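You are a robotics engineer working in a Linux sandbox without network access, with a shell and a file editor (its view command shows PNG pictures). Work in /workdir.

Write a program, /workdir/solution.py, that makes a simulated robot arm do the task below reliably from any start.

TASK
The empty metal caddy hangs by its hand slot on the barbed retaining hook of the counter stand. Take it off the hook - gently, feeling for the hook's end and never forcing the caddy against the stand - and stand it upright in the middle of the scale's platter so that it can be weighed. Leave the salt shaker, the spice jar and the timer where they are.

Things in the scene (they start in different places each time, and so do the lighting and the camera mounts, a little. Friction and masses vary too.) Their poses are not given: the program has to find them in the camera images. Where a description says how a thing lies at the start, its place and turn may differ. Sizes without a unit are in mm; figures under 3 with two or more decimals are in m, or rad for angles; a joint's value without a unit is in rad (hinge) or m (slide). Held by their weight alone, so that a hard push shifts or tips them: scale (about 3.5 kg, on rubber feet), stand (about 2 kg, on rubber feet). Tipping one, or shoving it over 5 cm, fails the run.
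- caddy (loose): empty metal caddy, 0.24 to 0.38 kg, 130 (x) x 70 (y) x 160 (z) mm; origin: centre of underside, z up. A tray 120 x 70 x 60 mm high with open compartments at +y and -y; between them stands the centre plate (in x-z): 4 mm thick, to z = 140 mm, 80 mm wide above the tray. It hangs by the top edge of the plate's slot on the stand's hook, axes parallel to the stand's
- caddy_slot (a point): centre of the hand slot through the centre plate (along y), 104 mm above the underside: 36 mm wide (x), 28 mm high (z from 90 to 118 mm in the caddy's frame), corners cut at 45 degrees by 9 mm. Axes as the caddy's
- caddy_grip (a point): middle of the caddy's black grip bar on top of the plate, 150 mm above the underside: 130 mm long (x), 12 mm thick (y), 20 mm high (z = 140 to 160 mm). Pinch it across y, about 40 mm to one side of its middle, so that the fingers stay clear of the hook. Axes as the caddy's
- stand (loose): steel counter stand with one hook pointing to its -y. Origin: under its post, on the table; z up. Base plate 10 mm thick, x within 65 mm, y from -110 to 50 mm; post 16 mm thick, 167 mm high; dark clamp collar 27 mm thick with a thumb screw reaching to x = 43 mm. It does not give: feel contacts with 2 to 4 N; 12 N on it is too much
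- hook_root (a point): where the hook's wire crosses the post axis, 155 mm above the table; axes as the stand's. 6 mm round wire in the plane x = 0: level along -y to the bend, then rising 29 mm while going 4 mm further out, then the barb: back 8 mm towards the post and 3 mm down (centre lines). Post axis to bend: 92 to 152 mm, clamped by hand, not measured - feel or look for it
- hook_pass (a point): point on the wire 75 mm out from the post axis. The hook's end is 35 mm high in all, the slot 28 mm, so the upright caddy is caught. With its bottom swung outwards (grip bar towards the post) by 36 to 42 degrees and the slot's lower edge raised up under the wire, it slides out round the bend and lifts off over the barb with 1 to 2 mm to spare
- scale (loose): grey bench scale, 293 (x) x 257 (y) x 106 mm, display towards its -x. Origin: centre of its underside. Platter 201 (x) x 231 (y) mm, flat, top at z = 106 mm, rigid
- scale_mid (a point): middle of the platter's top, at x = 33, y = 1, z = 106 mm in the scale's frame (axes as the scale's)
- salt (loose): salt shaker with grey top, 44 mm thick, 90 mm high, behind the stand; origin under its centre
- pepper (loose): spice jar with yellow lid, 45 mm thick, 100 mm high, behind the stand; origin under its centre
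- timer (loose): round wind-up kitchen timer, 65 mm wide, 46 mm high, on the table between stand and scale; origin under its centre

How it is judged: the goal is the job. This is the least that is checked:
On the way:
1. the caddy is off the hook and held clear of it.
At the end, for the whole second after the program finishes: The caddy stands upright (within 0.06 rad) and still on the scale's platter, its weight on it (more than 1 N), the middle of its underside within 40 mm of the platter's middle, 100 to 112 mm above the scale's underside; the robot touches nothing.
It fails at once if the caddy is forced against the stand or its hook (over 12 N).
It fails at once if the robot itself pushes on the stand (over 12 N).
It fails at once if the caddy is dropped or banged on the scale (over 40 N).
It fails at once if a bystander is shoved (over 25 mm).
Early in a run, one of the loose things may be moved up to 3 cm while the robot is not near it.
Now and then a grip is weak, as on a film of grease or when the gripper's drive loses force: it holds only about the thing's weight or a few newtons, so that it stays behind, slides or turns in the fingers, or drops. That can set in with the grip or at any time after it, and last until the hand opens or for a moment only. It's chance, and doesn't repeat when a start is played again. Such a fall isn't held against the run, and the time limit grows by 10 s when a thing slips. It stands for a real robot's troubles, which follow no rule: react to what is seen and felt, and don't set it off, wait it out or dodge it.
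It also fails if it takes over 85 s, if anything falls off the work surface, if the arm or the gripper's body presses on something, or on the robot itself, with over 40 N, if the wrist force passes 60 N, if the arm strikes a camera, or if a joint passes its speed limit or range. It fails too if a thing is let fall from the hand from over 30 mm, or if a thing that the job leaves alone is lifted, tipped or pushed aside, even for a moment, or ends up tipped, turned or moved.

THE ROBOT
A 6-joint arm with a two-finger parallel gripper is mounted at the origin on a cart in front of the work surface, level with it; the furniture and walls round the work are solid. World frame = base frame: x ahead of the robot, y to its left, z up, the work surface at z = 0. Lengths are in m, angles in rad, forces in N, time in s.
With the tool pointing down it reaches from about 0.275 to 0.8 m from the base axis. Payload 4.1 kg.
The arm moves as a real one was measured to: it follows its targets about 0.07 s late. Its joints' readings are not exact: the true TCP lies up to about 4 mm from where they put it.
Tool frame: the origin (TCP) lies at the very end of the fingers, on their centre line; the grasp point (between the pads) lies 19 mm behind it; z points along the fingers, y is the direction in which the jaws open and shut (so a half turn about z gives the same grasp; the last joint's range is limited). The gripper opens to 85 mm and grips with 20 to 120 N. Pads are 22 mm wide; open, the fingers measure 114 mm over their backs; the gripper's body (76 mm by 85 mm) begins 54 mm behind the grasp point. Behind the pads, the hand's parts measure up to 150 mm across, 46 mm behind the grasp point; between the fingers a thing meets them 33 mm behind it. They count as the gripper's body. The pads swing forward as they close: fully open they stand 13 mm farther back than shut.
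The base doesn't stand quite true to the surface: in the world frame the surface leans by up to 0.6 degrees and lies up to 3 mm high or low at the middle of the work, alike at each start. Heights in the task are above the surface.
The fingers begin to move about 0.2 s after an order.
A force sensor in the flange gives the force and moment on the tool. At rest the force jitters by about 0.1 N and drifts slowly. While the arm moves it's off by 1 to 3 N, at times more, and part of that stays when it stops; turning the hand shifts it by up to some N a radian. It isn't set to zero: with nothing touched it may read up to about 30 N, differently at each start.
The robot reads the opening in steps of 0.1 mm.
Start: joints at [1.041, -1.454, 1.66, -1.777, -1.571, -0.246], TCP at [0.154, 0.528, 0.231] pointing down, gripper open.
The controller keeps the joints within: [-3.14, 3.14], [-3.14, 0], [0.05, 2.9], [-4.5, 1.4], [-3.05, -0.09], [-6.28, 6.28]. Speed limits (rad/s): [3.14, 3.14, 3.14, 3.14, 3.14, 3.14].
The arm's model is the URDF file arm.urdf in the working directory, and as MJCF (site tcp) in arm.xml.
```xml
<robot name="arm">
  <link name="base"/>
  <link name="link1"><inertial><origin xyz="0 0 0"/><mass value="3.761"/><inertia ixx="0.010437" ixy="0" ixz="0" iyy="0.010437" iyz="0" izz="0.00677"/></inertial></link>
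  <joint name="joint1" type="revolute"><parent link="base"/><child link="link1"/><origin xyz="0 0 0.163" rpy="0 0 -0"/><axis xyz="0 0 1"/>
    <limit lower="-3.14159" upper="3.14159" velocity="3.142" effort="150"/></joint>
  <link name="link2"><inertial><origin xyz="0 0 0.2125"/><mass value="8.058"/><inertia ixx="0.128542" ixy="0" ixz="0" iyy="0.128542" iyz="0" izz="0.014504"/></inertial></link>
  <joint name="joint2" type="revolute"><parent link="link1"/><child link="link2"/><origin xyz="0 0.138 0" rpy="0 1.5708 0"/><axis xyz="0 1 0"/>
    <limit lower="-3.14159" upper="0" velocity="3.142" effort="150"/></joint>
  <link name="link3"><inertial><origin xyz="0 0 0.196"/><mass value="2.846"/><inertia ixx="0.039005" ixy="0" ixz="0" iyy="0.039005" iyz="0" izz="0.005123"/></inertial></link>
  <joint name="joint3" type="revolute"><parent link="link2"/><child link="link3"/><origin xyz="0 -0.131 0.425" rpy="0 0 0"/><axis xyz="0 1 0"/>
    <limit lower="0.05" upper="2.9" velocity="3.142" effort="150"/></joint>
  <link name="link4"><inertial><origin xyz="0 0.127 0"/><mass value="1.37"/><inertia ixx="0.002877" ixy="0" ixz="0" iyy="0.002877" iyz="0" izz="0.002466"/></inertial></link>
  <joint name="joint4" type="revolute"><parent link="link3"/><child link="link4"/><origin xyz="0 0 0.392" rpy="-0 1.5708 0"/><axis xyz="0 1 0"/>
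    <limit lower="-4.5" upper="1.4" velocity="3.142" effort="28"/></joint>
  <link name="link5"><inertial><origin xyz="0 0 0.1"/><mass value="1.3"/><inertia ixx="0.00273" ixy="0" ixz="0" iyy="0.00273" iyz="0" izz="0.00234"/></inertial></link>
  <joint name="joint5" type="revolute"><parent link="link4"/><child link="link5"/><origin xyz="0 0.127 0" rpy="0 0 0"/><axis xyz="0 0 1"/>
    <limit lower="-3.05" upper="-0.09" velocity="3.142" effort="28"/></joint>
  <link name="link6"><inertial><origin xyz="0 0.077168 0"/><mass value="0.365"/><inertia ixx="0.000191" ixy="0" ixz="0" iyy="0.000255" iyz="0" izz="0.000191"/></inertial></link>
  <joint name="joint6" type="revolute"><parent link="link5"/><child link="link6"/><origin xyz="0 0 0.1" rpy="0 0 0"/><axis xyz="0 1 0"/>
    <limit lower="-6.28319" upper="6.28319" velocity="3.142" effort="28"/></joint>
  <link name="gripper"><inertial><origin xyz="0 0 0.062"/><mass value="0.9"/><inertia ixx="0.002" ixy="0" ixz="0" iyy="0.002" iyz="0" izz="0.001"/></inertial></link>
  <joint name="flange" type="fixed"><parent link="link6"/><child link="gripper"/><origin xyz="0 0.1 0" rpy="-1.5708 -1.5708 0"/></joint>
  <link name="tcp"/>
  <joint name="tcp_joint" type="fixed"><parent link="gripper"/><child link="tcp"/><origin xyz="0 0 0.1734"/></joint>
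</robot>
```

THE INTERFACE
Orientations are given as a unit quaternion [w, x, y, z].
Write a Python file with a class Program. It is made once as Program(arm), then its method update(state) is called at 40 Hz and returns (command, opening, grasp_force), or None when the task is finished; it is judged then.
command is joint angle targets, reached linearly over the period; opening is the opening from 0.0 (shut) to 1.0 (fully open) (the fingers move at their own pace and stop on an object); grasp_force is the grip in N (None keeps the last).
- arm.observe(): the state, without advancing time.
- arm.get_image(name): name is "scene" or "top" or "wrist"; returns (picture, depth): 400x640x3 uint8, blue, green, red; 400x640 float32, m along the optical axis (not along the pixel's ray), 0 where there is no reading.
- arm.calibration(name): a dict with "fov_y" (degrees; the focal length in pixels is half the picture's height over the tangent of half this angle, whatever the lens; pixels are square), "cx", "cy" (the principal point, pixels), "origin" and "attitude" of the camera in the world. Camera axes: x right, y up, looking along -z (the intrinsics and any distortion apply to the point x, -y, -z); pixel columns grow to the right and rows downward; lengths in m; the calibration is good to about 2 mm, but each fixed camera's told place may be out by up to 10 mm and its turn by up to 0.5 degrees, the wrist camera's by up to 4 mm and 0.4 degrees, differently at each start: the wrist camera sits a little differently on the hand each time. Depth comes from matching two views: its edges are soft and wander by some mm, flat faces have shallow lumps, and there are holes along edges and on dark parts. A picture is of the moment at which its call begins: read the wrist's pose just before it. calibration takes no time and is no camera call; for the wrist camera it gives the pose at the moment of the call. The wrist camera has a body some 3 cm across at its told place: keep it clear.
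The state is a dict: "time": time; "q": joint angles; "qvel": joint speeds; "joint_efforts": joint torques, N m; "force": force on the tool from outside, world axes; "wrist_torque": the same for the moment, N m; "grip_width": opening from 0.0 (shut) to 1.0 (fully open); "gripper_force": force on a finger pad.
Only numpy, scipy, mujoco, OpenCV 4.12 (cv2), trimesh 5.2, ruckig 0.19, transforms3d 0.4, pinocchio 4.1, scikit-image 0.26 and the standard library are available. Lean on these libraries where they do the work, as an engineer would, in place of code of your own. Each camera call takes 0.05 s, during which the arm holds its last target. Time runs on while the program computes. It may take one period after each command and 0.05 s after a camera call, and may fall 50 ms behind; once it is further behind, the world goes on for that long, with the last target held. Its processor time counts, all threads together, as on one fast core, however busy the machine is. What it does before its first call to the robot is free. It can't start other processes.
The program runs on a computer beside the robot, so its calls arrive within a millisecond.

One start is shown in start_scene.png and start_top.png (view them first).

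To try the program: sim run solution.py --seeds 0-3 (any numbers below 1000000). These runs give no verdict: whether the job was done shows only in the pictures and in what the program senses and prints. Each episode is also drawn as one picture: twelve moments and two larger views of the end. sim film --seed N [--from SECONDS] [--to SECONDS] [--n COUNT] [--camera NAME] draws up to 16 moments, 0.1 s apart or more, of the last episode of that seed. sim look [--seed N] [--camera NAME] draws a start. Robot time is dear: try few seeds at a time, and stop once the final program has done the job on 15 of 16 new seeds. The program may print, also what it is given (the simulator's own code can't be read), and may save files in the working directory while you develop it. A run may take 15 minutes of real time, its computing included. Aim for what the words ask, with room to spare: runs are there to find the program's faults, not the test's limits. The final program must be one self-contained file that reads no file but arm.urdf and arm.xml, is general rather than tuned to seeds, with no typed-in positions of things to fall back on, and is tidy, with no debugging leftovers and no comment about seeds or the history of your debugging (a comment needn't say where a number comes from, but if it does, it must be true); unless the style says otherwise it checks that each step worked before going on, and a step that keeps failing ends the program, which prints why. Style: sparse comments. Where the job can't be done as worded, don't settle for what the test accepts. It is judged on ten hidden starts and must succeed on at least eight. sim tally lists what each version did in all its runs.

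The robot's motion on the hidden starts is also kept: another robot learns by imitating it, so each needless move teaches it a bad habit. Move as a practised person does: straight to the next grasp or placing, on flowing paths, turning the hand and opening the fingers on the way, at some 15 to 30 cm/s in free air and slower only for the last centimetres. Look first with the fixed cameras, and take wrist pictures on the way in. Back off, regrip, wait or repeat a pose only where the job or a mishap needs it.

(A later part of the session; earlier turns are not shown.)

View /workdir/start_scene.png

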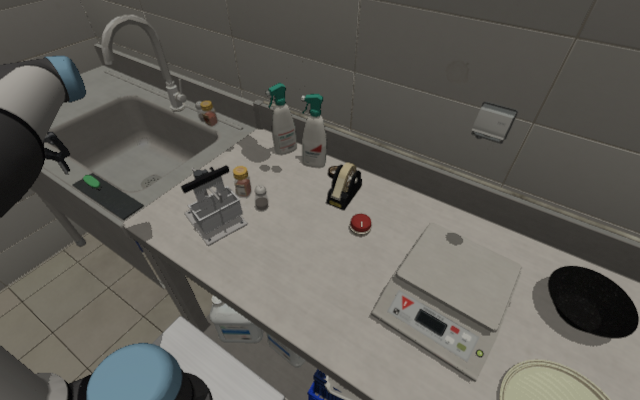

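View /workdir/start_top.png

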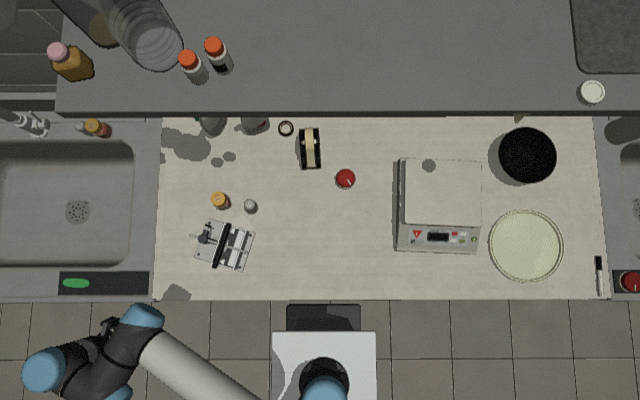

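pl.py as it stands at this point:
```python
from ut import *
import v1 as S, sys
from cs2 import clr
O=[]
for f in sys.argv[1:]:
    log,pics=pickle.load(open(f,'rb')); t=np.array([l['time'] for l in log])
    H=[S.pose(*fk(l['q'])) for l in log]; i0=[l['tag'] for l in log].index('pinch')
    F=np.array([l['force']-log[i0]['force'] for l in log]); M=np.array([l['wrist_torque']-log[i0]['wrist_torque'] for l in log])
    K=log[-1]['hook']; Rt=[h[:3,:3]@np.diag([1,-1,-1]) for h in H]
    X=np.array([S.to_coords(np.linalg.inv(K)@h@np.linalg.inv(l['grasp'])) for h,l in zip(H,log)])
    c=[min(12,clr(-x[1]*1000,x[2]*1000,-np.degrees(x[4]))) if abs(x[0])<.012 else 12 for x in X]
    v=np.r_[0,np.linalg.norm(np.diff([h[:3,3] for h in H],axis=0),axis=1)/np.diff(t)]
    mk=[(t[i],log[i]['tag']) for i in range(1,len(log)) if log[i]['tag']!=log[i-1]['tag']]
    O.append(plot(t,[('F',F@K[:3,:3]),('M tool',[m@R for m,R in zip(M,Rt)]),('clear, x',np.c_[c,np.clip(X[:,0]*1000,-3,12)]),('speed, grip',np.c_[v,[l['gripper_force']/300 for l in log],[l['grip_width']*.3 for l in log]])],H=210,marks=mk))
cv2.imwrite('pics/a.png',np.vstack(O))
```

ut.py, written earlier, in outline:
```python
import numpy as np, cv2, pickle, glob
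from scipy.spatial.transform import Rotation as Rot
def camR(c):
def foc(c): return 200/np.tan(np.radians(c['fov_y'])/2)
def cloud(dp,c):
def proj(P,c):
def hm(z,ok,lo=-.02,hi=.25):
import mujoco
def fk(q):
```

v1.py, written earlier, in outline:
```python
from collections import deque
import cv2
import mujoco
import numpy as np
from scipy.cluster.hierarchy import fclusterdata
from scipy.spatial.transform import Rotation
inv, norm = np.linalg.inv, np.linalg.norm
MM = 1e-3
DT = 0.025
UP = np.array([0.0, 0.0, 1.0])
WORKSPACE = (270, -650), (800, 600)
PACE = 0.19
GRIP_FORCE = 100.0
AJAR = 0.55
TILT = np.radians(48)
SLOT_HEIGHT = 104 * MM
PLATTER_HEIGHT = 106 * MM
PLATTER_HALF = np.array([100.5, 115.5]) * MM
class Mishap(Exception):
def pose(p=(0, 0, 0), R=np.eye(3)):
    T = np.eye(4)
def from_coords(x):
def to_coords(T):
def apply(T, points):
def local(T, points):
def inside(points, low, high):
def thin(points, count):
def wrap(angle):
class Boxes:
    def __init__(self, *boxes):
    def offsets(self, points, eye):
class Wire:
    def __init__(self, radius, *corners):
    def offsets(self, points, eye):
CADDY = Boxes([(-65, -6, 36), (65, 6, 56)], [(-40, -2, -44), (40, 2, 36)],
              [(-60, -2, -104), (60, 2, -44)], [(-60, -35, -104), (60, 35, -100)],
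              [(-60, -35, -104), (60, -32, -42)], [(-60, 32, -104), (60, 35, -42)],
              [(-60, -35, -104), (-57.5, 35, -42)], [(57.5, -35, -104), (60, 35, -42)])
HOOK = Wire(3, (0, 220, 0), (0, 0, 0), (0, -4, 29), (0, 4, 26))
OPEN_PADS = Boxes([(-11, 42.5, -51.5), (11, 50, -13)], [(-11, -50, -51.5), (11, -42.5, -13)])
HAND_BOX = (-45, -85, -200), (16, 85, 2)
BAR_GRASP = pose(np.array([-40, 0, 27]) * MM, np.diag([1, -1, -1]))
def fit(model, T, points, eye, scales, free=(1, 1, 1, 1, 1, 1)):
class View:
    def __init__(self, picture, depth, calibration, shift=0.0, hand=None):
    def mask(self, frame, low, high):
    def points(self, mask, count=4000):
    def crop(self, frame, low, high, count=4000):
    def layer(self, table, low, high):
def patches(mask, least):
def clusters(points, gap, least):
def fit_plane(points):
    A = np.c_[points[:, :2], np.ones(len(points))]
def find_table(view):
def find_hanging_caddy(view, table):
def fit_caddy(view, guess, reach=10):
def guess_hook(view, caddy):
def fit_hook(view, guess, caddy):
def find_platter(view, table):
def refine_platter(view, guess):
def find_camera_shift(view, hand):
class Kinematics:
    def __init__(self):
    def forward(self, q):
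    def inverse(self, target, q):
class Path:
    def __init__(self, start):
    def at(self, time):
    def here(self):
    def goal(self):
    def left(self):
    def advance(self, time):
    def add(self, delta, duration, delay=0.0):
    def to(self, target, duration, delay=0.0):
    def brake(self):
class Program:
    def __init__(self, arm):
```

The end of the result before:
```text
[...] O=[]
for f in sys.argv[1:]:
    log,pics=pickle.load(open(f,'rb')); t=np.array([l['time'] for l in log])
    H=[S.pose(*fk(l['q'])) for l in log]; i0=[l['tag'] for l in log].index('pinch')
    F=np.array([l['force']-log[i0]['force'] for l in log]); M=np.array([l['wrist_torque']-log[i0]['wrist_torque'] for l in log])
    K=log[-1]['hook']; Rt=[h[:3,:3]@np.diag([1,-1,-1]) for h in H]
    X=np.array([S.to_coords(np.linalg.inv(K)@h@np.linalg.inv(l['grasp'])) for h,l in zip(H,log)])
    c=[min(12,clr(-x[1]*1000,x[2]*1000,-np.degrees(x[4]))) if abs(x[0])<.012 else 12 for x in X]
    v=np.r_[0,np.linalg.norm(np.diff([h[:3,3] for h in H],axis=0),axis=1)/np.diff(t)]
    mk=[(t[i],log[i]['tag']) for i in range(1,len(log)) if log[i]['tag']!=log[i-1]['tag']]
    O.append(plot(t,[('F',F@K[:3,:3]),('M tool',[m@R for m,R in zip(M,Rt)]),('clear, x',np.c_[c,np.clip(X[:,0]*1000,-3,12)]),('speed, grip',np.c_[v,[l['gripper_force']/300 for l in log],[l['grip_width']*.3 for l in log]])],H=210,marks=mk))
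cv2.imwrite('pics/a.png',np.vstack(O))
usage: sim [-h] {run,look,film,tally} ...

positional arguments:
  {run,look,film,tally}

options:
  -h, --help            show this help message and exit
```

```bash
cd /workdir && python3 pl.py data/r2522_7045.pkl data/r2548_597.pkl && sim tally | tail -20
```

View /workdir/pics/a.png

```text
version 1, grab.py: 6 runs, on seeds 0-5; peak wrist force 0 N, highest fall 0 mm, largest shift of a thing to be left alone 0 mm
version 2, ex1.py: 2 runs, on seeds 0-1; peak wrist force 9 N, highest fall 0 mm, largest shift of a thing to be left alone 0 mm
version 3, dev.py: 10 runs, on seeds 0-9; peak wrist force 9 N, highest fall 0 mm, largest shift of a thing to be left alone 0 mm
version 4, dev.py: 4 runs, on seeds 4-5,9-10; peak wrist force 5 N, highest fall 0 mm, largest shift of a thing to be left alone 0 mm
version 5, devA.py: 1 runs, on seeds 3; peak wrist force 4 N, highest fall 0 mm, largest shift of a thing to be left alone 0 mm
version 6, devB.py: 1 runs, on seeds 2; peak wrist force 66 N, highest fall 0 mm, largest shift of a thing to be left alone 0 mm
version 7, devA.py: 1 runs, on seeds 3; peak wrist force 23 N, highest fall 0 mm, largest shift of a thing to be left alone 0 mm
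version 8, devB.py: 1 runs, on seeds 2; peak wrist force 6 N, highest fall 0 mm, largest shift of a thing to be left alone 0 mm
The program as it stands hasn't run.
```

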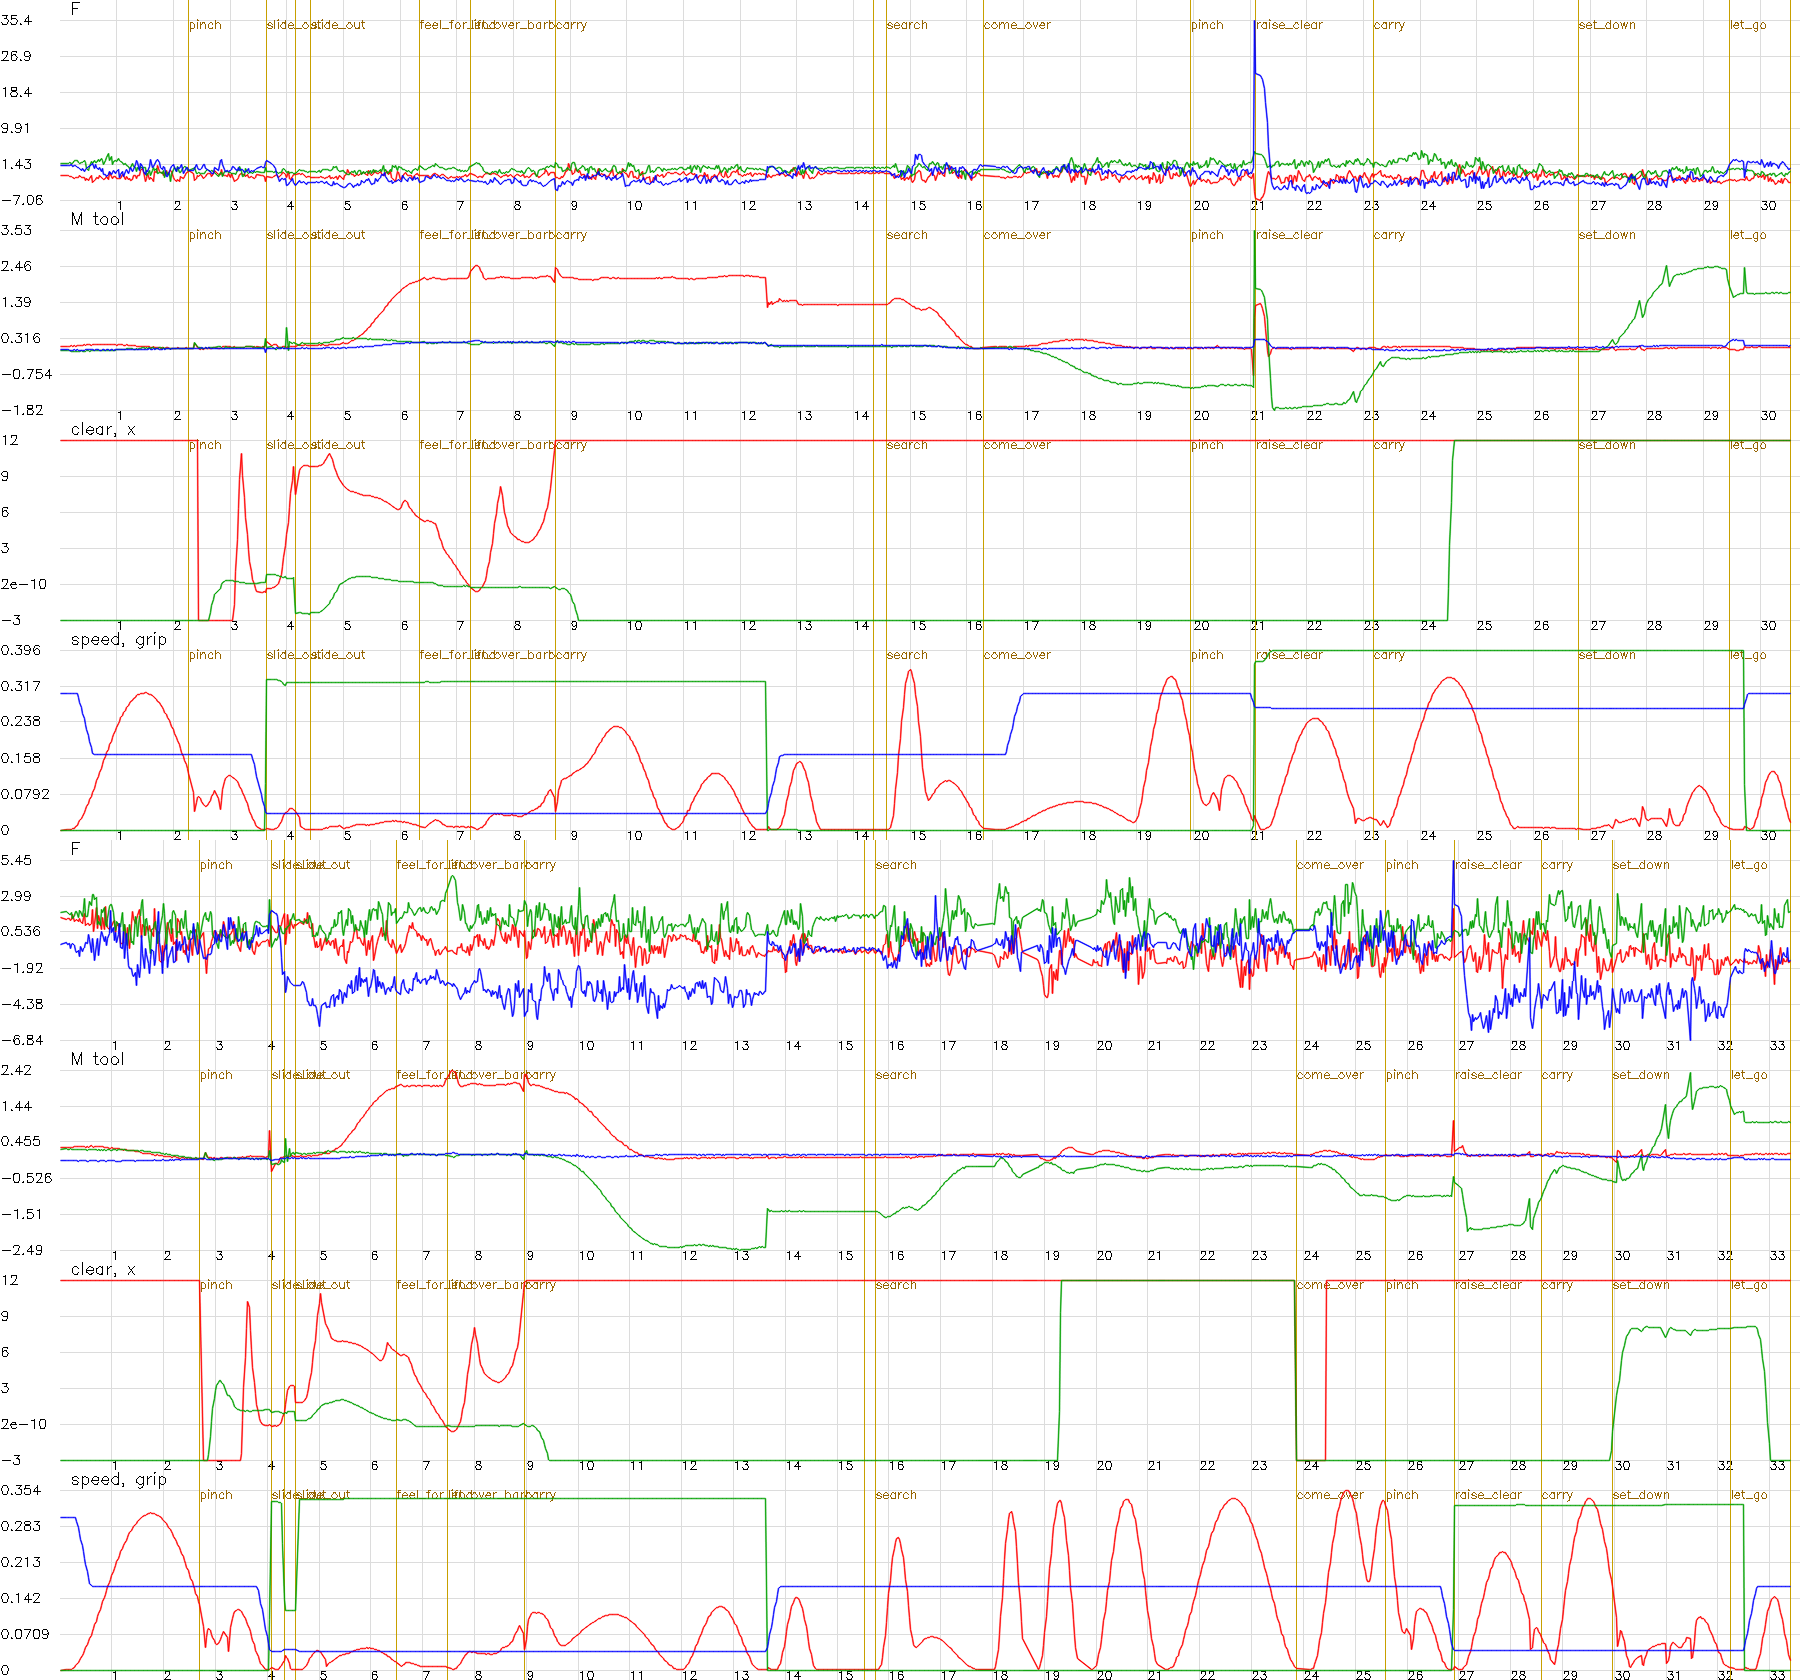

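```bash
cd /workdir && cat > t9.py <<'E'
from ut import *
import v1 as S, sys
np.set_printoptions(precision=2,suppress=True,linewidth=200)
for f in sys.argv[1:]:
    log,pics=pickle.load(open(f,'rb')); print(f)
    i0=[l['tag'] for l in log].index('slide_out')
    G0=log[i0]['grasp']
    for i in range(i0-4,i0+36):
        l=log[i]; h=S.pose(*fk(l['q']))
        print('%.3f %-10s'%(l['time'],l['tag']),'w%.1f g%.1f'%(l['grip_width']*85,l['gripper_force']),l['force']-log[i0-12]['force'],(l['wrist_torque']-log[i0-12]['wrist_torque'])@h[:3,:3],'z%.1f'%(h[2,3]*1000), S.to_coords(G0@np.linalg.inv(l['grasp']))*np.r_[[1000]*3,[57.3]*3])
    print([round(p[4]['time'],2) for p in pics])
E
python3 t9.py data/r2522_7045.pkl data/r2548_597.pkl data/r2296_7045.pkl
```

```text
data/r2522_7045.pkl
3.550 pinch      w22.4 g0.0 [-0.2   0.14  0.9 ] [-0.    0.    0.01] z172.0 [-0.65 -0.   -0.2   0.    0.   -0.01]
3.575 pinch      w18.6 g0.0 [-0.28  0.1   0.71] [-0.    0.01  0.01] z171.9 [-0.65 -0.   -0.2   0.    0.   -0.01]
3.600 pinch      w14.8 g0.0 [-0.35  0.19  0.63] [-0.   -0.    0.02] z172.0 [-0.65 -0.   -0.2   0.    0.   -0.01]
3.625 pinch      w11.4 g31.0 [-1.52  1.28  1.82] [ 0.06 -0.26  0.13] z172.0 [-0.65 -0.   -0.2   0.    0.   -0.01]
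3.650 slide_out  w10.4 g99.4 [-0.52  0.26  2.24] [0.15 0.02 0.01] z172.0 [ 0. -0. -0. -0.  0.  0.]
3.725 slide_out  w10.4 g99.3 [-0.72  0.26  1.54] [ 0.04 -0.    0.  ] z172.1 [ 0. -0. -0. -0.  0.  0.]
3.750 slide_out  w10.4 g99.3 [-0.78  0.4   1.33] [ 0.05  0.01 -0.  ] z172.1 [ 0. -0. -0. -0.  0.  0.]
3.775 slide_out  w10.4 g99.3 [-0.56  0.11  1.11] [ 0.06  0.03 -0.  ] z172.1 [ 0. -0. -0. -0.  0.  0.]
3.800 slide_out  w10.4 g99.2 [-0.29  0.3   0.49] [0.06 0.06 0.01] z172.2 [ 0. -0. -0. -0.  0.  0.]
3.825 slide_out  w10.4 g99.1 [-0.02  0.27 -0.66] [ 0.08  0.08 -0.01] z172.3 [ 0. -0. -0. -0.  0.  0.]
3.850 slide_out  w10.4 g99.0 [-0.7  -0.07 -1.78] [-0.01  0.01  0.01] z172.5 [ 0. -0. -0. -0.  0.  0.]
3.875 slide_out  w10.4 g98.6 [-0.44  0.15 -2.56] [-0.01  0.02  0.01] z172.8 [ 0. -0. -0. -0.  0.  0.]
3.900 slide_out  w10.4 g98.0 [-0.02  0.2  -1.99] [-0.01  0.02  0.  ] z173.2 [ 0. -0. -0. -0.  0.  0.]
3.925 slide_out  w10.4 g97.2 [ 0.58  0.86 -1.8 ] [ 0.01  0.01 -0.  ] z173.9 [ 0. -0. -0. -0.  0.  0.]
3.950 slide_out  w10.4 g96.3 [ 0.42  0.93 -2.23] [0.01 0.04 0.01] z174.7 [ 0. -0. -0. -0.  0.  0.]
3.975 slide_out  w10.4 g95.2 [ 0.16  0.55 -1.86] [0.01 0.02 0.01] z175.7 [ 0. -0. -0. -0.  0.  0.]
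4.000 slide_out  w10.3 g97.6 [-0.75  0.18 -3.47] [-0.   -0.58  0.01] z176.6 [ 0. -0. -0. -0.  0.  0.]
4.025 slide_out  w10.3 g97.6 [ 0.83  0.2  -3.35] [0.01 0.1  0.01] z177.7 [ 0. -0. -0. -0.  0.  0.]
4.050 slide_out  w10.3 g97.6 [-0.87 -0.06 -2.81] [ 0.01 -0.17  0.  ] z178.9 [ 0. -0. -0. -0.  0.  0.]
4.075 slide_out  w10.3 g97.6 [-1.19  0.07 -2.51] [ 0.01 -0.14  0.01] z180.1 [ 0. -0. -0. -0.  0.  0.]
4.100 slide_out  w10.3 g97.6 [-0.49  0.04 -1.95] [ 0.01 -0.09  0.01] z181.2 [ 0. -0. -0. -0.  0.  0.]
4.125 slide_out  w10.3 g97.6 [-0.09 -0.16 -2.77] [ 0.02 -0.13  0.01] z182.3 [ 0. -0. -0. -0.  0.  0.]
4.150            w10.3 g97.6 [ 0.11 -0.15 -3.45] [ 0.01 -0.11  0.  ] z183.3 [-2.97 -0.   -3.28 -0.    0.    3.01]
4.225            w10.3 g97.6 [ 0.25  0.8  -2.26] [ 0.08 -0.05  0.  ] z185.3 [-2.97 -0.   -3.28 -0.    0.    3.01]
4.250            w10.3 g97.6 [-0.06  0.54 -2.87] [ 0.04 -0.1   0.  ] z185.5 [-2.97 -0.   -3.28 -0.    0.    3.01]
4.275            w10.3 g97.6 [ 0.22  0.56 -2.87] [ 0.05 -0.13 -0.01] z185.6 [-2.97 -0.   -3.28 -0.    0.    3.01]
4.300            w10.3 g97.6 [-0.07  0.65 -2.64] [ 0.05 -0.09 -0.  ] z185.8 [-2.97 -0.   -3.28 -0.    0.    3.01]
4.325            w10.3 g97.6 [-0.45  0.41 -3.04] [ 0.06 -0.1  -0.  ] z185.8 [-2.97 -0.   -3.28 -0.    0.    3.01]
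4.350            w10.3 g97.6 [-0.67  0.4  -3.19] [ 0.06 -0.1  -0.  ] z185.8 [-2.97 -0.   -3.28 -0.    0.    3.01]
4.375            w10.3 g97.6 [-0.4   0.2  -2.78] [ 0.05 -0.1   0.  ] z185.7 [-2.97 -0.   -3.28 -0.    0.    3.01]
4.400            w10.3 g97.6 [-0.54  0.3  -2.77] [ 0.04 -0.12  0.  ] z185.7 [-2.97 -0.   -3.28 -0.    0.    3.01]
4.425 slide_out  w10.3 g97.6 [-0.71  0.43 -2.86] [ 0.06 -0.11  0.01] z185.7 [-2.84 -0.   -3.28 -0.    0.    3.11]
4.500 slide_out  w10.3 g97.6 [-0.77  0.28 -2.86] [ 0.04 -0.11  0.  ] z185.7 [-2.84 -0.   -3.28 -0.    0.    3.11]
4.525 slide_out  w10.3 g97.6 [-0.67  0.14 -2.57] [ 0.04 -0.11  0.02] z185.7 [-2.84 -0.   -3.28 -0.    0.    3.11]
4.550 slide_out  w10.3 g97.6 [-0.64  0.35 -2.8 ] [ 0.06 -0.11  0.  ] z185.7 [-2.84 -0.   -3.28 -0.    0.    3.11]
4.575 slide_out  w10.3 g97.6 [-0.69  0.56 -2.86] [ 0.06 -0.12  0.  ] z185.7 [-2.84 -0.   -3.28 -0.    0.    3.11]
4.600 slide_out  w10.3 g97.6 [-0.44  0.19 -2.59] [ 0.04 -0.11 -0.  ] z185.8 [-2.84 -0.   -3.28 -0.    0.    3.11]
4.625 slide_out  w10.3 g97.6 [-0.71  0.84 -2.7 ] [ 0.06 -0.11 -0.  ] z185.8 [-2.84 -0.   -3.28 -0.    0.    3.11]
4.650 slide_out  w10.3 g97.6 [-0.64  0.94 -2.82] [ 0.06 -0.13 -0.01] z185.8 [-2.84 -0.   -3.28 -0.    0.    3.11]
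4.675 slide_out  w10.3 g97.6 [-0.8   0.73 -2.99] [ 0.06 -0.12 -0.  ] z185.9 [-2.84 -0.   -3.28 -0.    0.    3.11]
[0.0, 0.05, 2.27, 2.73, 3.48, 3.65, 4.15, 4.42, 4.92, 6.35, 7.25, 8.65, 16.3, 20.35, 21.1, 22.75, 23.23, 26.8, 27.32, 27.8, 28.27, 29.45, 30.52]
data/r2548_597.pkl
3.975 pinch      w22.4 g0.0 [0.6  0.78 0.83] [-0.02  0.02  0.  ] z174.1 [ 0.3   0.    0.23 -0.    0.    0.23]
4.000 pinch      w18.6 g0.0 [0.72 0.84 0.86] [-0.02  0.02 -0.  ] z174.1 [ 0.3   0.    0.23 -0.    0.    0.23]
4.025 pinch      w14.8 g0.0 [0.62 0.52 0.6 ] [-0.02  0.01  0.  ] z174.2 [ 0.3   0.    0.23 -0.    0.    0.23]
4.050 pinch      w11.4 g30.0 [0.24 2.63 1.9 ] [ 0.71 -0.2   0.01] z174.2 [ 0.3   0.    0.23 -0.    0.    0.23]
4.075 slide_out  w10.3 g99.2 [ 1.66 -0.65  2.2 ] [-0.41  0.16  0.06] z174.3 [ 0. -0. -0.  0.  0. -0.]
4.150 slide_out  w10.3 g99.3 [ 1.21 -0.04  2.  ] [-0.21  0.13  0.01] z174.3 [ 0. -0. -0.  0.  0. -0.]
4.175 slide_out  w10.3 g99.3 [ 1.22 -0.16  1.96] [-0.2   0.13  0.02] z174.3 [ 0. -0. -0.  0.  0. -0.]
4.200 slide_out  w10.3 g99.2 [ 1.18 -0.04  1.76] [-0.18  0.16  0.02] z174.3 [ 0. -0. -0.  0.  0. -0.]
4.225 slide_out  w10.3 g99.1 [1.67 0.22 1.07] [-0.18  0.17  0.01] z174.4 [ 0. -0. -0.  0.  0. -0.]
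4.250 slide_out  w10.3 g98.6 [1.58 0.8  0.1 ] [-0.04  0.14 -0.01] z174.5 [ 0. -0. -0.  0.  0. -0.]
4.275 slide_out  w10.3 g98.6 [ 1.71  0.54 -1.06] [-0.03  0.04 -0.01] z174.7 [ 0. -0. -0.  0.  0. -0.]
4.300 slide_out  w10.8 g74.9 [ 2.09  0.36 -2.21] [-0.02  0.1  -0.01] z175.0 [ 0. -0. -0.  0.  0. -0.]
4.325            w11.3 g41.7 [ 2.51  0.32 -1.98] [ 0.01  0.12 -0.01] z175.5 [ 0. -0. -0.  0.  0. -0.]
4.350            w11.4 g35.4 [ 0.38  0.63 -3.42] [-0.01 -0.53 -0.02] z176.2 [ 0. -0. -0.  0.  0. -0.]
4.375            w11.4 g35.3 [ 1.01  0.56 -3.12] [ 0.02 -0.14 -0.03] z176.7 [ 0. -0. -0.  0.  0. -0.]
4.400            w11.4 g35.3 [ 2.41  0.82 -2.32] [ 0.01  0.07 -0.03] z177.3 [ 0. -0. -0.  0.  0. -0.]
4.425            w11.4 g35.3 [ 1.13  0.86 -2.61] [ 0.01 -0.26 -0.02] z177.6 [ 0. -0. -0.  0.  0. -0.]
4.450            w11.4 g35.3 [ 2.05  1.29 -2.75] [ 0.   -0.04 -0.02] z177.7 [ 0. -0. -0.  0.  0. -0.]
4.475            w11.4 g35.3 [ 1.81  1.27 -2.81] [ 0.01 -0.13 -0.02] z177.7 [ 0. -0. -0.  0.  0. -0.]
4.500            w11.4 g35.3 [ 1.48  1.66 -2.93] [-0.   -0.17 -0.01] z177.7 [ 0. -0. -0.  0.  0. -0.]
4.525            w11.4 g35.3 [ 1.73  1.28 -2.95] [ 0.01 -0.09 -0.02] z177.7 [ 0. -0. -0.  0.  0. -0.]
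4.550 slide_out  w11.4 g35.3 [ 1.7   1.23 -2.92] [-0.   -0.17 -0.01] z177.6 [-0.67 -0.   -1.33 -0.    0.    1.51]
4.625 slide_out  w10.2 g100.6 [ 1.86  1.26 -2.98] [-0.01 -0.13 -0.02] z177.6 [-0.67 -0.   -1.33 -0.    0.    1.51]
4.650 slide_out  w10.2 g100.6 [ 1.9   1.17 -2.94] [ 0.01 -0.14 -0.02] z177.6 [-0.67 -0.   -1.33 -0.    0.    1.51]
4.675 slide_out  w10.2 g100.6 [ 1.79  1.18 -2.67] [-0.   -0.12 -0.01] z177.6 [-0.67 -0.   -1.33 -0.    0.    1.51]
4.700 slide_out  w10.2 g100.6 [ 1.73  1.01 -2.75] [-0.01 -0.12 -0.03] z177.7 [-0.67 -0.   -1.33 -0.    0.    1.51]
4.725 slide_out  w10.2 g100.6 [ 2.13  1.16 -2.98] [-0.01 -0.13 -0.02] z177.8 [-0.67 -0.   -1.33 -0.    0.    1.51]
4.750 slide_out  w10.2 g100.6 [ 1.82  1.32 -3.41] [ 0.01 -0.12 -0.02] z178.0 [-0.67 -0.   -1.33 -0.    0.    1.51]
4.775 slide_out  w10.2 g100.6 [ 2.59  0.99 -4.04] [ 0.01 -0.14 -0.02] z178.3 [-0.67 -0.   -1.33 -0.    0.    1.51]
4.800 slide_out  w10.2 g100.6 [ 1.99  1.17 -4.07] [ 0.01 -0.13 -0.04] z178.7 [-0.67 -0.   -1.33 -0.    0.    1.51]
4.825 slide_out  w10.2 g100.6 [ 1.56  1.53 -4.31] [ 0.01 -0.13 -0.01] z179.2 [-0.67 -0.   -1.33 -0.    0.    1.51]
4.850 slide_out  w10.2 g100.7 [ 1.49  1.01 -4.32] [ 0.01 -0.14 -0.02] z179.9 [-0.67 -0.   -1.33 -0.    0.    1.51]
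4.875 slide_out  w10.2 g100.7 [ 1.79  0.15 -3.86] [ 0.02 -0.13 -0.01] z180.7 [-0.67 -0.   -1.33 -0.    0.    1.51]
4.900 slide_out  w10.2 g100.7 [ 1.01  0.16 -4.28] [ 0.03 -0.15 -0.01] z181.5 [-0.67 -0.   -1.33 -0.    0.    1.51]
4.925 slide_out  w10.2 g100.7 [ 0.16  0.08 -4.3 ] [ 0.02 -0.13 -0.  ] z182.4 [-0.67 -0.   -1.33 -0.    0.    1.51]
4.950 slide_out  w10.2 g100.8 [ 0.6   0.38 -4.5 ] [ 0.03 -0.15 -0.01] z183.3 [-0.67 -0.   -1.33 -0.    0.    1.51]
4.975 slide_out  w10.2 g100.8 [ 0.19  0.2  -4.92] [ 0.03 -0.16 -0.  ] z184.3 [-0.67 -0.   -1.33 -0.    0.    1.51]
5.000 slide_out  w10.2 g100.8 [ 0.27  0.88 -5.75] [ 0.05 -0.17 -0.01] z185.2 [-0.67 -0.   -1.33 -0.    0.    1.51]
5.025 slide_out  w10.2 g100.8 [ 0.77  0.89 -4.91] [ 0.05 -0.15 -0.01] z186.1 [-0.67 -0.   -1.33 -0.    0.    1.51]
5.050 slide_out  w10.2 g100.9 [-0.06  0.56 -4.34] [ 0.06 -0.16 -0.  ] z186.9 [-0.71 -0.   -1.48 -0.    0.    1.43]
[0.0, 0.05, 2.7, 3.15, 3.9, 4.08, 4.55, 5.05, 6.5, 7.47, 8.88, 17.7, 18.58, 19.63, 21.18, 23.86, 25.99, 26.92, 28.29, 28.77, 29.97, 30.44, 30.92, 31.39, 32.24, 33.39]
data/r2296_7045.pkl
3.550 pinch      w22.4 g0.0 [-0.2   0.14  0.9 ] [-0.    0.    0.01] z172.0 [-0.65 -0.   -0.2   0.    0.   -0.01]
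3.575 pinch      w18.6 g0.0 [-0.28  0.1   0.71] [-0.    0.01  0.01] z171.9 [-0.65 -0.   -0.2   0.    0.   -0.01]
3.600 pinch      w14.8 g0.0 [-0.35  0.19  0.63] [-0.   -0.    0.02] z172.0 [-0.65 -0.   -0.2   0.    0.   -0.01]
3.625 pinch      w11.4 g31.0 [-1.52  1.28  1.82] [ 0.06 -0.26  0.13] z172.0 [-0.65 -0.   -0.2   0.    0.   -0.01]
3.650 slide_out  w10.4 g99.4 [-0.52  0.26  2.24] [0.15 0.02 0.01] z172.0 [ 0. -0. -0. -0.  0.  0.]
3.725 slide_out  w10.4 g99.3 [-0.72  0.26  1.54] [ 0.04 -0.    0.  ] z172.1 [ 0. -0. -0. -0.  0.  0.]
3.750 slide_out  w10.4 g99.3 [-0.78  0.4   1.33] [ 0.05  0.01 -0.  ] z172.1 [ 0. -0. -0. -0.  0.  0.]
3.775 slide_out  w10.4 g99.3 [-0.56  0.11  1.11] [ 0.06  0.03 -0.  ] z172.1 [ 0. -0. -0. -0.  0.  0.]
3.800 slide_out  w10.4 g99.2 [-0.29  0.3   0.5 ] [0.06 0.06 0.01] z172.2 [ 0. -0. -0. -0.  0.  0.]
3.825 slide_out  w10.4 g99.1 [-0.03  0.28 -0.66] [ 0.08  0.08 -0.01] z172.3 [ 0. -0. -0. -0.  0.  0.]
3.850 slide_out  w10.4 g99.0 [-0.7  -0.08 -1.78] [-0.01  0.01  0.01] z172.5 [ 0. -0. -0. -0.  0.  0.]
3.875 slide_out  w10.4 g98.6 [-0.44  0.16 -2.57] [-0.    0.02  0.01] z172.8 [ 0. -0. -0. -0.  0.  0.]
3.900 slide_out  w10.4 g98.0 [-0.02  0.2  -1.98] [-0.01  0.02  0.  ] z173.2 [ 0. -0. -0. -0.  0.  0.]
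3.925 slide_out  w10.8 g74.0 [ 0.63  0.84 -1.72] [ 0.01  0.04 -0.  ] z173.9 [ 0. -0. -0. -0.  0.  0.]
3.950 slide_out  w10.9 g66.4 [ 0.49  0.96 -1.8 ] [0.01 0.07 0.01] z174.7 [ 0. -0. -0. -0.  0.  0.]
3.975 slide_out  w10.9 g63.5 [ 0.25  0.53 -1.43] [0.   0.06 0.01] z175.7 [ 0. -0. -0. -0.  0.  0.]
4.000 slide_out  w10.3 g100.4 [-0.58  0.19 -3.41] [ 0.01 -0.52  0.01] z176.7 [ 0. -0. -0. -0.  0.  0.]
4.025 slide_out  w10.3 g100.6 [ 0.78  0.21 -3.37] [0.01 0.08 0.01] z177.7 [ 0. -0. -0. -0.  0.  0.]
4.050 slide_out  w10.3 g100.6 [-0.87 -0.05 -2.83] [ 0.01 -0.17  0.  ] z178.9 [ 0. -0. -0. -0.  0.  0.]
4.075 slide_out  w10.3 g100.6 [-1.18  0.07 -2.47] [ 0.01 -0.13  0.01] z180.1 [ 0. -0. -0. -0.  0.  0.]
4.100 slide_out  w10.3 g100.6 [-0.52  0.04 -1.95] [ 0.01 -0.1   0.01] z181.2 [ 0. -0. -0. -0.  0.  0.]
4.125 slide_out  w10.3 g100.6 [-0.08 -0.17 -2.75] [ 0.02 -0.12  0.01] z182.3 [ 0. -0. -0. -0.  0.  0.]
4.150            w10.3 g100.6 [ 0.11 -0.16 -3.45] [ 0.01 -0.1   0.  ] z183.3 [-3.04 -0.   -3.41 -0.    0.    3.37]
4.225            w10.3 g100.6 [ 0.24  0.79 -2.26] [ 0.08 -0.06  0.01] z185.3 [-3.04 -0.   -3.41 -0.    0.    3.37]
4.250            w10.3 g100.6 [-0.05  0.55 -2.86] [ 0.04 -0.1   0.  ] z185.5 [-3.04 -0.   -3.41 -0.    0.    3.37]
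4.275            w10.3 g100.6 [ 0.22  0.57 -2.87] [ 0.05 -0.13 -0.01] z185.6 [-3.04 -0.   -3.41 -0.    0.    3.37]
4.300            w10.3 g100.6 [-0.07  0.65 -2.65] [ 0.05 -0.09 -0.  ] z185.8 [-3.04 -0.   -3.41 -0.    0.    3.37]
4.325            w10.3 g100.6 [-0.45  0.42 -3.05] [ 0.06 -0.1  -0.  ] z185.8 [-3.04 -0.   -3.41 -0.    0.    3.37]
4.350            w10.3 g100.6 [-0.67  0.39 -3.19] [ 0.05 -0.1  -0.  ] z185.8 [-3.04 -0.   -3.41 -0.    0.    3.37]
4.375            w10.3 g100.6 [-0.42  0.2  -2.78] [ 0.05 -0.1   0.  ] z185.7 [-3.04 -0.   -3.41 -0.    0.    3.37]
4.400            w10.3 g100.6 [-0.53  0.3  -2.78] [ 0.04 -0.12  0.  ] z185.7 [-3.04 -0.   -3.41 -0.    0.    3.37]
4.425 take_stock w10.3 g100.6 [-0.71  0.43 -2.88] [ 0.06 -0.11  0.01] z185.7 [-3.21 -0.   -3.41 -0.    0.    3.18]
4.500 take_stock w10.3 g100.6 [-0.78  0.29 -2.86] [ 0.04 -0.11  0.  ] z185.7 [-3.21 -0.   -3.41 -0.    0.    3.18]
4.525 take_stock w10.3 g100.6 [-0.7   0.12 -2.53] [ 0.04 -0.11  0.02] z185.7 [-3.21 -0.   -3.41 -0.    0.    3.18]
4.550 take_stock w10.3 g100.6 [-0.65  0.33 -2.77] [ 0.06 -0.11  0.  ] z185.7 [-3.21 -0.   -3.41 -0.    0.    3.18]
4.575 take_stock w10.3 g100.6 [-0.71  0.54 -2.81] [ 0.06 -0.12  0.  ] z185.7 [-3.21 -0.   -3.41 -0.    0.    3.18]
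4.600 take_stock w10.3 g100.6 [-0.56  0.14 -2.61] [ 0.04 -0.11 -0.  ] z185.7 [-3.21 -0.   -3.41 -0.    0.    3.18]
4.625 take_stock w10.3 g100.6 [-0.77  0.63 -2.66] [ 0.06 -0.11  0.  ] z185.7 [-3.21 -0.   -3.41 -0.    0.    3.18]
4.650 take_stock w10.3 g100.6 [-0.7   0.71 -2.74] [ 0.06 -0.12 -0.01] z185.7 [-3.21 -0.   -3.41 -0.    0.    3.18]
4.675 take_stock w10.3 g100.6 [-0.91  0.59 -2.75] [ 0.06 -0.11 -0.  ] z185.7 [-3.21 -0.   -3.41 -0.    0.    3.18]
[0.0, 0.05, 2.27, 2.73, 3.48, 3.65, 4.15, 4.42, 5.38, 5.88, 8.53, 9.68, 10.43, 10.6, 11.1, 12.55, 13.45, 14.85, 22.5, 23.43, 24.48, 26.37, 29.53, 31.21, 33.11, 34.55, 35.73, 36.9]
```

```bash
cd /workdir && ls -tr data/r*.pkl && cat > t10.py <<'E'
from ut import *
import v1 as S, sys
np.set_printoptions(precision=2,suppress=True,linewidth=250)
for f in sys.argv[1:]:
    try: log,pics=pickle.load(open(f,'rb'))
    except Exception as e: print(f,e); continue
    g=np.array([l['gripper_force'] for l in log]); 
    if g.max()<50: continue
    i0=np.argmax(g>50); L=log[i0:i0+32]; b=log[i0-12]
    H=[S.pose(*fk(l['q'])) for l in L]
    print(f, 'final slip', S.to_coords(log[i0+2]['grasp']@np.linalg.inv(log[i0+90]['grasp']))*np.r_[[1000]*3,[57.3]*3] if 'grasp' in log[0] else '')
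    pr=lambda n,v,fmt: print('  ',n,' '.join(fmt%x for x in v))
    pr('dz',[(h[2,3]-H[0][2,3])*1000 for h in H],'%5.1f')
    pr('g ',[l['gripper_force'] for l in L],'%5.1f')
    pr('Fz',[l['force'][2]-b['force'][2] for l in L],'%5.1f')
    pr('My',[((l['wrist_torque']-b['wrist_torque'])@h[:3,1]) for l,h in zip(L,H)],'%5.2f')
E
python3 t10.py $(ls -tr data/r*.pkl)
```

```text
data/r2025_5199.pkl
data/r2020_3126.pkl
data/r2023_7597.pkl
data/r2024_17847.pkl
data/r2296_7045.pkl
data/r2522_7045.pkl
data/r2548_597.pkl
data/r2025_5199.pkl final slip [-0.23 -0.   -0.12 -0.    0.    0.05]
   dz   0.0   0.1   0.1   0.1   0.1   0.1   0.3   0.5   0.8   1.3   2.0   2.8   3.8   4.9   6.1   7.3   8.6   9.8  11.0  14.0  14.4  14.7  15.1  15.3  15.5  15.6  15.7  15.7  15.6  15.5  15.5  15.4
   g   99.3  99.3  99.3  99.3  99.3  99.2  99.1  98.9  98.8  98.8  98.8  98.8  98.8  98.8  98.8  98.8  98.8  98.8  98.8  98.7  98.7  98.7  98.7  98.7  98.7  98.7  98.7  98.7  98.7  98.7  98.7  98.7
   Fz   1.9   1.6   1.6   1.6   1.3   1.0   0.1  -1.0  -2.5  -3.1  -2.6  -3.4  -2.6  -2.9  -3.3  -3.8  -3.9  -4.3  -4.2  -2.6  -2.9  -3.3  -3.0  -2.8  -2.8  -2.8  -2.6  -3.8  -3.9  -3.2  -3.7  -3.5
   My  0.13  0.09  0.09  0.11  0.13  0.13  0.06 -0.05 -0.17 -0.12 -0.10 -0.09 -0.10 -0.10 -0.10 -0.08 -0.05 -0.05 -0.03  0.04 -0.03 -0.09 -0.08 -0.06 -0.06 -0.01 -0.05 -0.02 -0.05 -0.04 -0.03 -0.03
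data/r2020_3126.pkl final slip [-0.06 -0.   -0.06 -0.    0.    0.27]
   dz   0.0   0.0   0.1   0.1   0.1   0.1   0.3   0.5   0.8   1.3   1.9   2.7   3.7   4.8   5.9   7.2   8.4   9.6  10.8  13.7  14.0  14.3  14.7  15.0  15.2  15.3  15.4  15.4  15.3  15.3  15.2  15.2
   g   99.2  99.3  99.2  99.2  99.2  99.2  99.1  98.9  98.7  98.7  98.7  98.7  98.7  98.7  98.7  98.7  98.7  98.7  98.6  98.6  98.6  98.6  98.6  98.6  98.6  98.6  98.6  98.6  98.6  98.6  98.6  98.6
   Fz   2.0   1.6   1.2   1.1   0.8   0.0  -0.9  -2.4  -4.0  -4.8  -4.5  -3.8  -4.3  -4.2  -4.2  -4.0  -4.3  -3.9  -3.9  -2.9  -3.2  -3.9  -3.2  -2.6  -3.1  -3.1  -3.7  -4.2  -3.3  -3.8  -4.1  -3.3
   My  0.07  0.06  0.06  0.08  0.11  0.17  0.14 -0.00 -0.15 -0.20 -0.12 -0.14 -0.12 -0.16 -0.13 -0.09 -0.12 -0.15 -0.12 -0.03 -0.10 -0.16 -0.10 -0.06 -0.05 -0.06 -0.07 -0.07 -0.08 -0.09 -0.06 -0.06
data/r2023_7597.pkl final slip [ 0.06 -0.   -0.03 -0.    0.    0.2 ]
   dz   0.0   0.0   0.0   0.1   0.1   0.1   0.2   0.4   0.7   1.1   1.7   2.5   3.5   4.5   5.7   6.9   8.1   9.3  10.4  13.3  13.7  14.1  14.4  14.7  14.9  15.1  15.1  15.1  15.1  15.1  15.0  15.0
   g   99.3  99.2  99.2  99.2  99.2  99.2  99.0  98.7  98.5  98.5  98.5  98.5  98.5  98.5  98.5  98.5  98.5  98.5  98.5  98.5  98.5  98.5  98.5  98.5  98.5  98.5  98.5  98.5  98.5  98.5  98.5  98.5
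   Fz   1.7   1.2   0.7   0.9   0.7  -0.1  -0.6  -1.6  -3.2  -3.5  -3.6  -3.8  -3.8  -4.3  -3.2  -2.9  -2.1  -2.3  -2.7  -2.4  -3.5  -3.1  -3.0  -2.7  -3.0  -3.0  -3.3  -2.1  -2.1  -2.2  -2.5  -2.9
   My  0.14  0.13  0.14  0.15  0.18  0.23  0.17  0.05 -0.11 -0.16 -0.08 -0.11 -0.11 -0.10 -0.11 -0.12 -0.13 -0.12 -0.10 -0.05 -0.09 -0.16 -0.14 -0.12 -0.11 -0.11 -0.12 -0.12 -0.12 -0.12 -0.11 -0.12
data/r2024_17847.pkl final slip [-0.41 -0.   -0.34 -0.    0.    0.63]
   dz   0.0   0.0   0.0   0.0   0.1   0.1   0.2   0.4   0.8   1.1   1.4   1.6   1.7   1.7   1.7   1.7   1.7   1.7   1.7   1.6   1.6   1.7   1.7   1.7   1.8   1.9   2.1   2.3   2.6   2.9   3.2   3.6
   g   99.4  99.3  99.3  99.3  99.1  99.1  74.4  30.0  25.5  25.4  25.4  25.4  25.4  25.4  25.4  25.4  25.4  25.4  25.4  25.4  25.4  25.4  25.4  25.4  25.4  25.4  25.4  25.4  25.4  25.4  25.4  25.4
   Fz   1.5   1.1   1.1   0.9   0.4  -0.2  -1.9  -2.0  -2.4  -2.8  -2.4  -2.8  -2.7  -2.9  -3.1  -3.3  -3.0  -3.0  -2.9  -3.0  -2.9  -3.2  -3.0  -3.2  -2.9  -3.4  -3.4  -3.2  -3.3  -3.3  -3.4  -2.7
   My  0.09  0.05  0.07  0.07  0.07  0.10  0.12  0.09 -0.23 -0.13 -0.11 -0.15 -0.07 -0.13 -0.10 -0.12 -0.12 -0.11 -0.12 -0.11 -0.11 -0.11 -0.11 -0.10 -0.13 -0.13 -0.10 -0.11 -0.11 -0.12 -0.13 -0.14
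data/r2296_7045.pkl final slip [-2.98 -0.   -3.49 -0.    0.    3.26]
   dz   0.0   0.0   0.1   0.1   0.1   0.2   0.4   0.8   1.2   1.9   2.7   3.7   4.6   5.7   6.9   8.0   9.2  10.3  11.3  13.3  13.5  13.6  13.7  13.7  13.7  13.7  13.7  13.7  13.7  13.7  13.7  13.7
   g   99.4  99.3  99.3  99.3  99.2  99.1  99.0  98.6  98.0  74.0  66.4  63.5 100.4 100.6 100.6 100.6 100.6 100.6 100.6 100.6 100.6 100.6 100.6 100.6 100.6 100.6 100.6 100.6 100.6 100.6 100.6 100.6
   Fz   2.2   1.5   1.3   1.1   0.5  -0.7  -1.8  -2.6  -2.0  -1.7  -1.8  -1.4  -3.4  -3.4  -2.8  -2.5  -1.9  -2.7  -3.4  -2.3  -2.9  -2.9  -2.6  -3.1  -3.2  -2.8  -2.8  -2.9  -2.9  -2.5  -2.8  -2.8
   My  0.02 -0.00  0.01  0.03  0.06  0.08  0.01  0.02  0.02  0.04  0.07  0.06 -0.52  0.08 -0.17 -0.13 -0.10 -0.12 -0.10 -0.06 -0.10 -0.13 -0.09 -0.10 -0.10 -0.10 -0.12 -0.11 -0.11 -0.11 -0.11 -0.12
data/r2522_7045.pkl final slip [-2.72 -0.   -3.28 -0.    0.    3.1 ]
   dz   0.0   0.0   0.1   0.1   0.1   0.2   0.4   0.8   1.2   1.9   2.7   3.6   4.6   5.7   6.8   8.0   9.2  10.3  11.3  13.3  13.5  13.6  13.7  13.7  13.7  13.7  13.7  13.7  13.7  13.7  13.7  13.7
   g   99.4  99.3  99.3  99.3  99.2  99.1  99.0  98.6  98.0  97.2  96.3  95.2  97.6  97.6  97.6  97.6  97.6  97.6  97.6  97.6  97.6  97.6  97.6  97.6  97.6  97.6  97.6  97.6  97.6  97.6  97.6  97.6
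   Fz   2.2   1.5   1.3   1.1   0.5  -0.7  -1.8  -2.6  -2.0  -1.8  -2.2  -1.9  -3.5  -3.4  -2.8  -2.5  -2.0  -2.8  -3.4  -2.3  -2.9  -2.9  -2.6  -3.0  -3.2  -2.8  -2.8  -2.9  -2.9  -2.6  -2.8  -2.9
   My  0.02 -0.00  0.01  0.03  0.06  0.08  0.01  0.02  0.02  0.01  0.04  0.02 -0.58  0.10 -0.17 -0.14 -0.09 -0.13 -0.11 -0.05 -0.10 -0.13 -0.09 -0.10 -0.10 -0.10 -0.12 -0.11 -0.11 -0.11 -0.11 -0.12
data/r2548_597.pkl final slip [-0.71 -0.   -1.48 -0.    0.    1.43]
   dz   0.0   0.0   0.0   0.1   0.1   0.2   0.4   0.8   1.2   1.9   2.5   3.0   3.3   3.4   3.4   3.4   3.4   3.4   3.4   3.3   3.4   3.4   3.5   3.7   4.0   4.4   5.0   5.6   6.4   7.2   8.1   9.1
   g   99.2  99.3  99.3  99.2  99.1  98.6  98.6  74.9  41.7  35.4  35.3  35.3  35.3  35.3  35.3  35.3  35.3  35.3 100.6 100.6 100.6 100.6 100.6 100.6 100.6 100.6 100.6 100.7 100.7 100.7 100.7 100.8
   Fz   2.2   2.0   2.0   1.8   1.1   0.1  -1.1  -2.2  -2.0  -3.4  -3.1  -2.3  -2.6  -2.7  -2.8  -2.9  -3.0  -2.9  -3.0  -2.9  -2.7  -2.7  -3.0  -3.4  -4.0  -4.1  -4.3  -4.3  -3.9  -4.3  -4.3  -4.5
   My  0.16  0.13  0.13  0.16  0.17  0.14  0.04  0.10  0.12 -0.53 -0.14  0.07 -0.26 -0.04 -0.13 -0.17 -0.09 -0.17 -0.13 -0.14 -0.12 -0.12 -0.13 -0.12 -0.14 -0.13 -0.13 -0.14 -0.13 -0.15 -0.13 -0.15
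```

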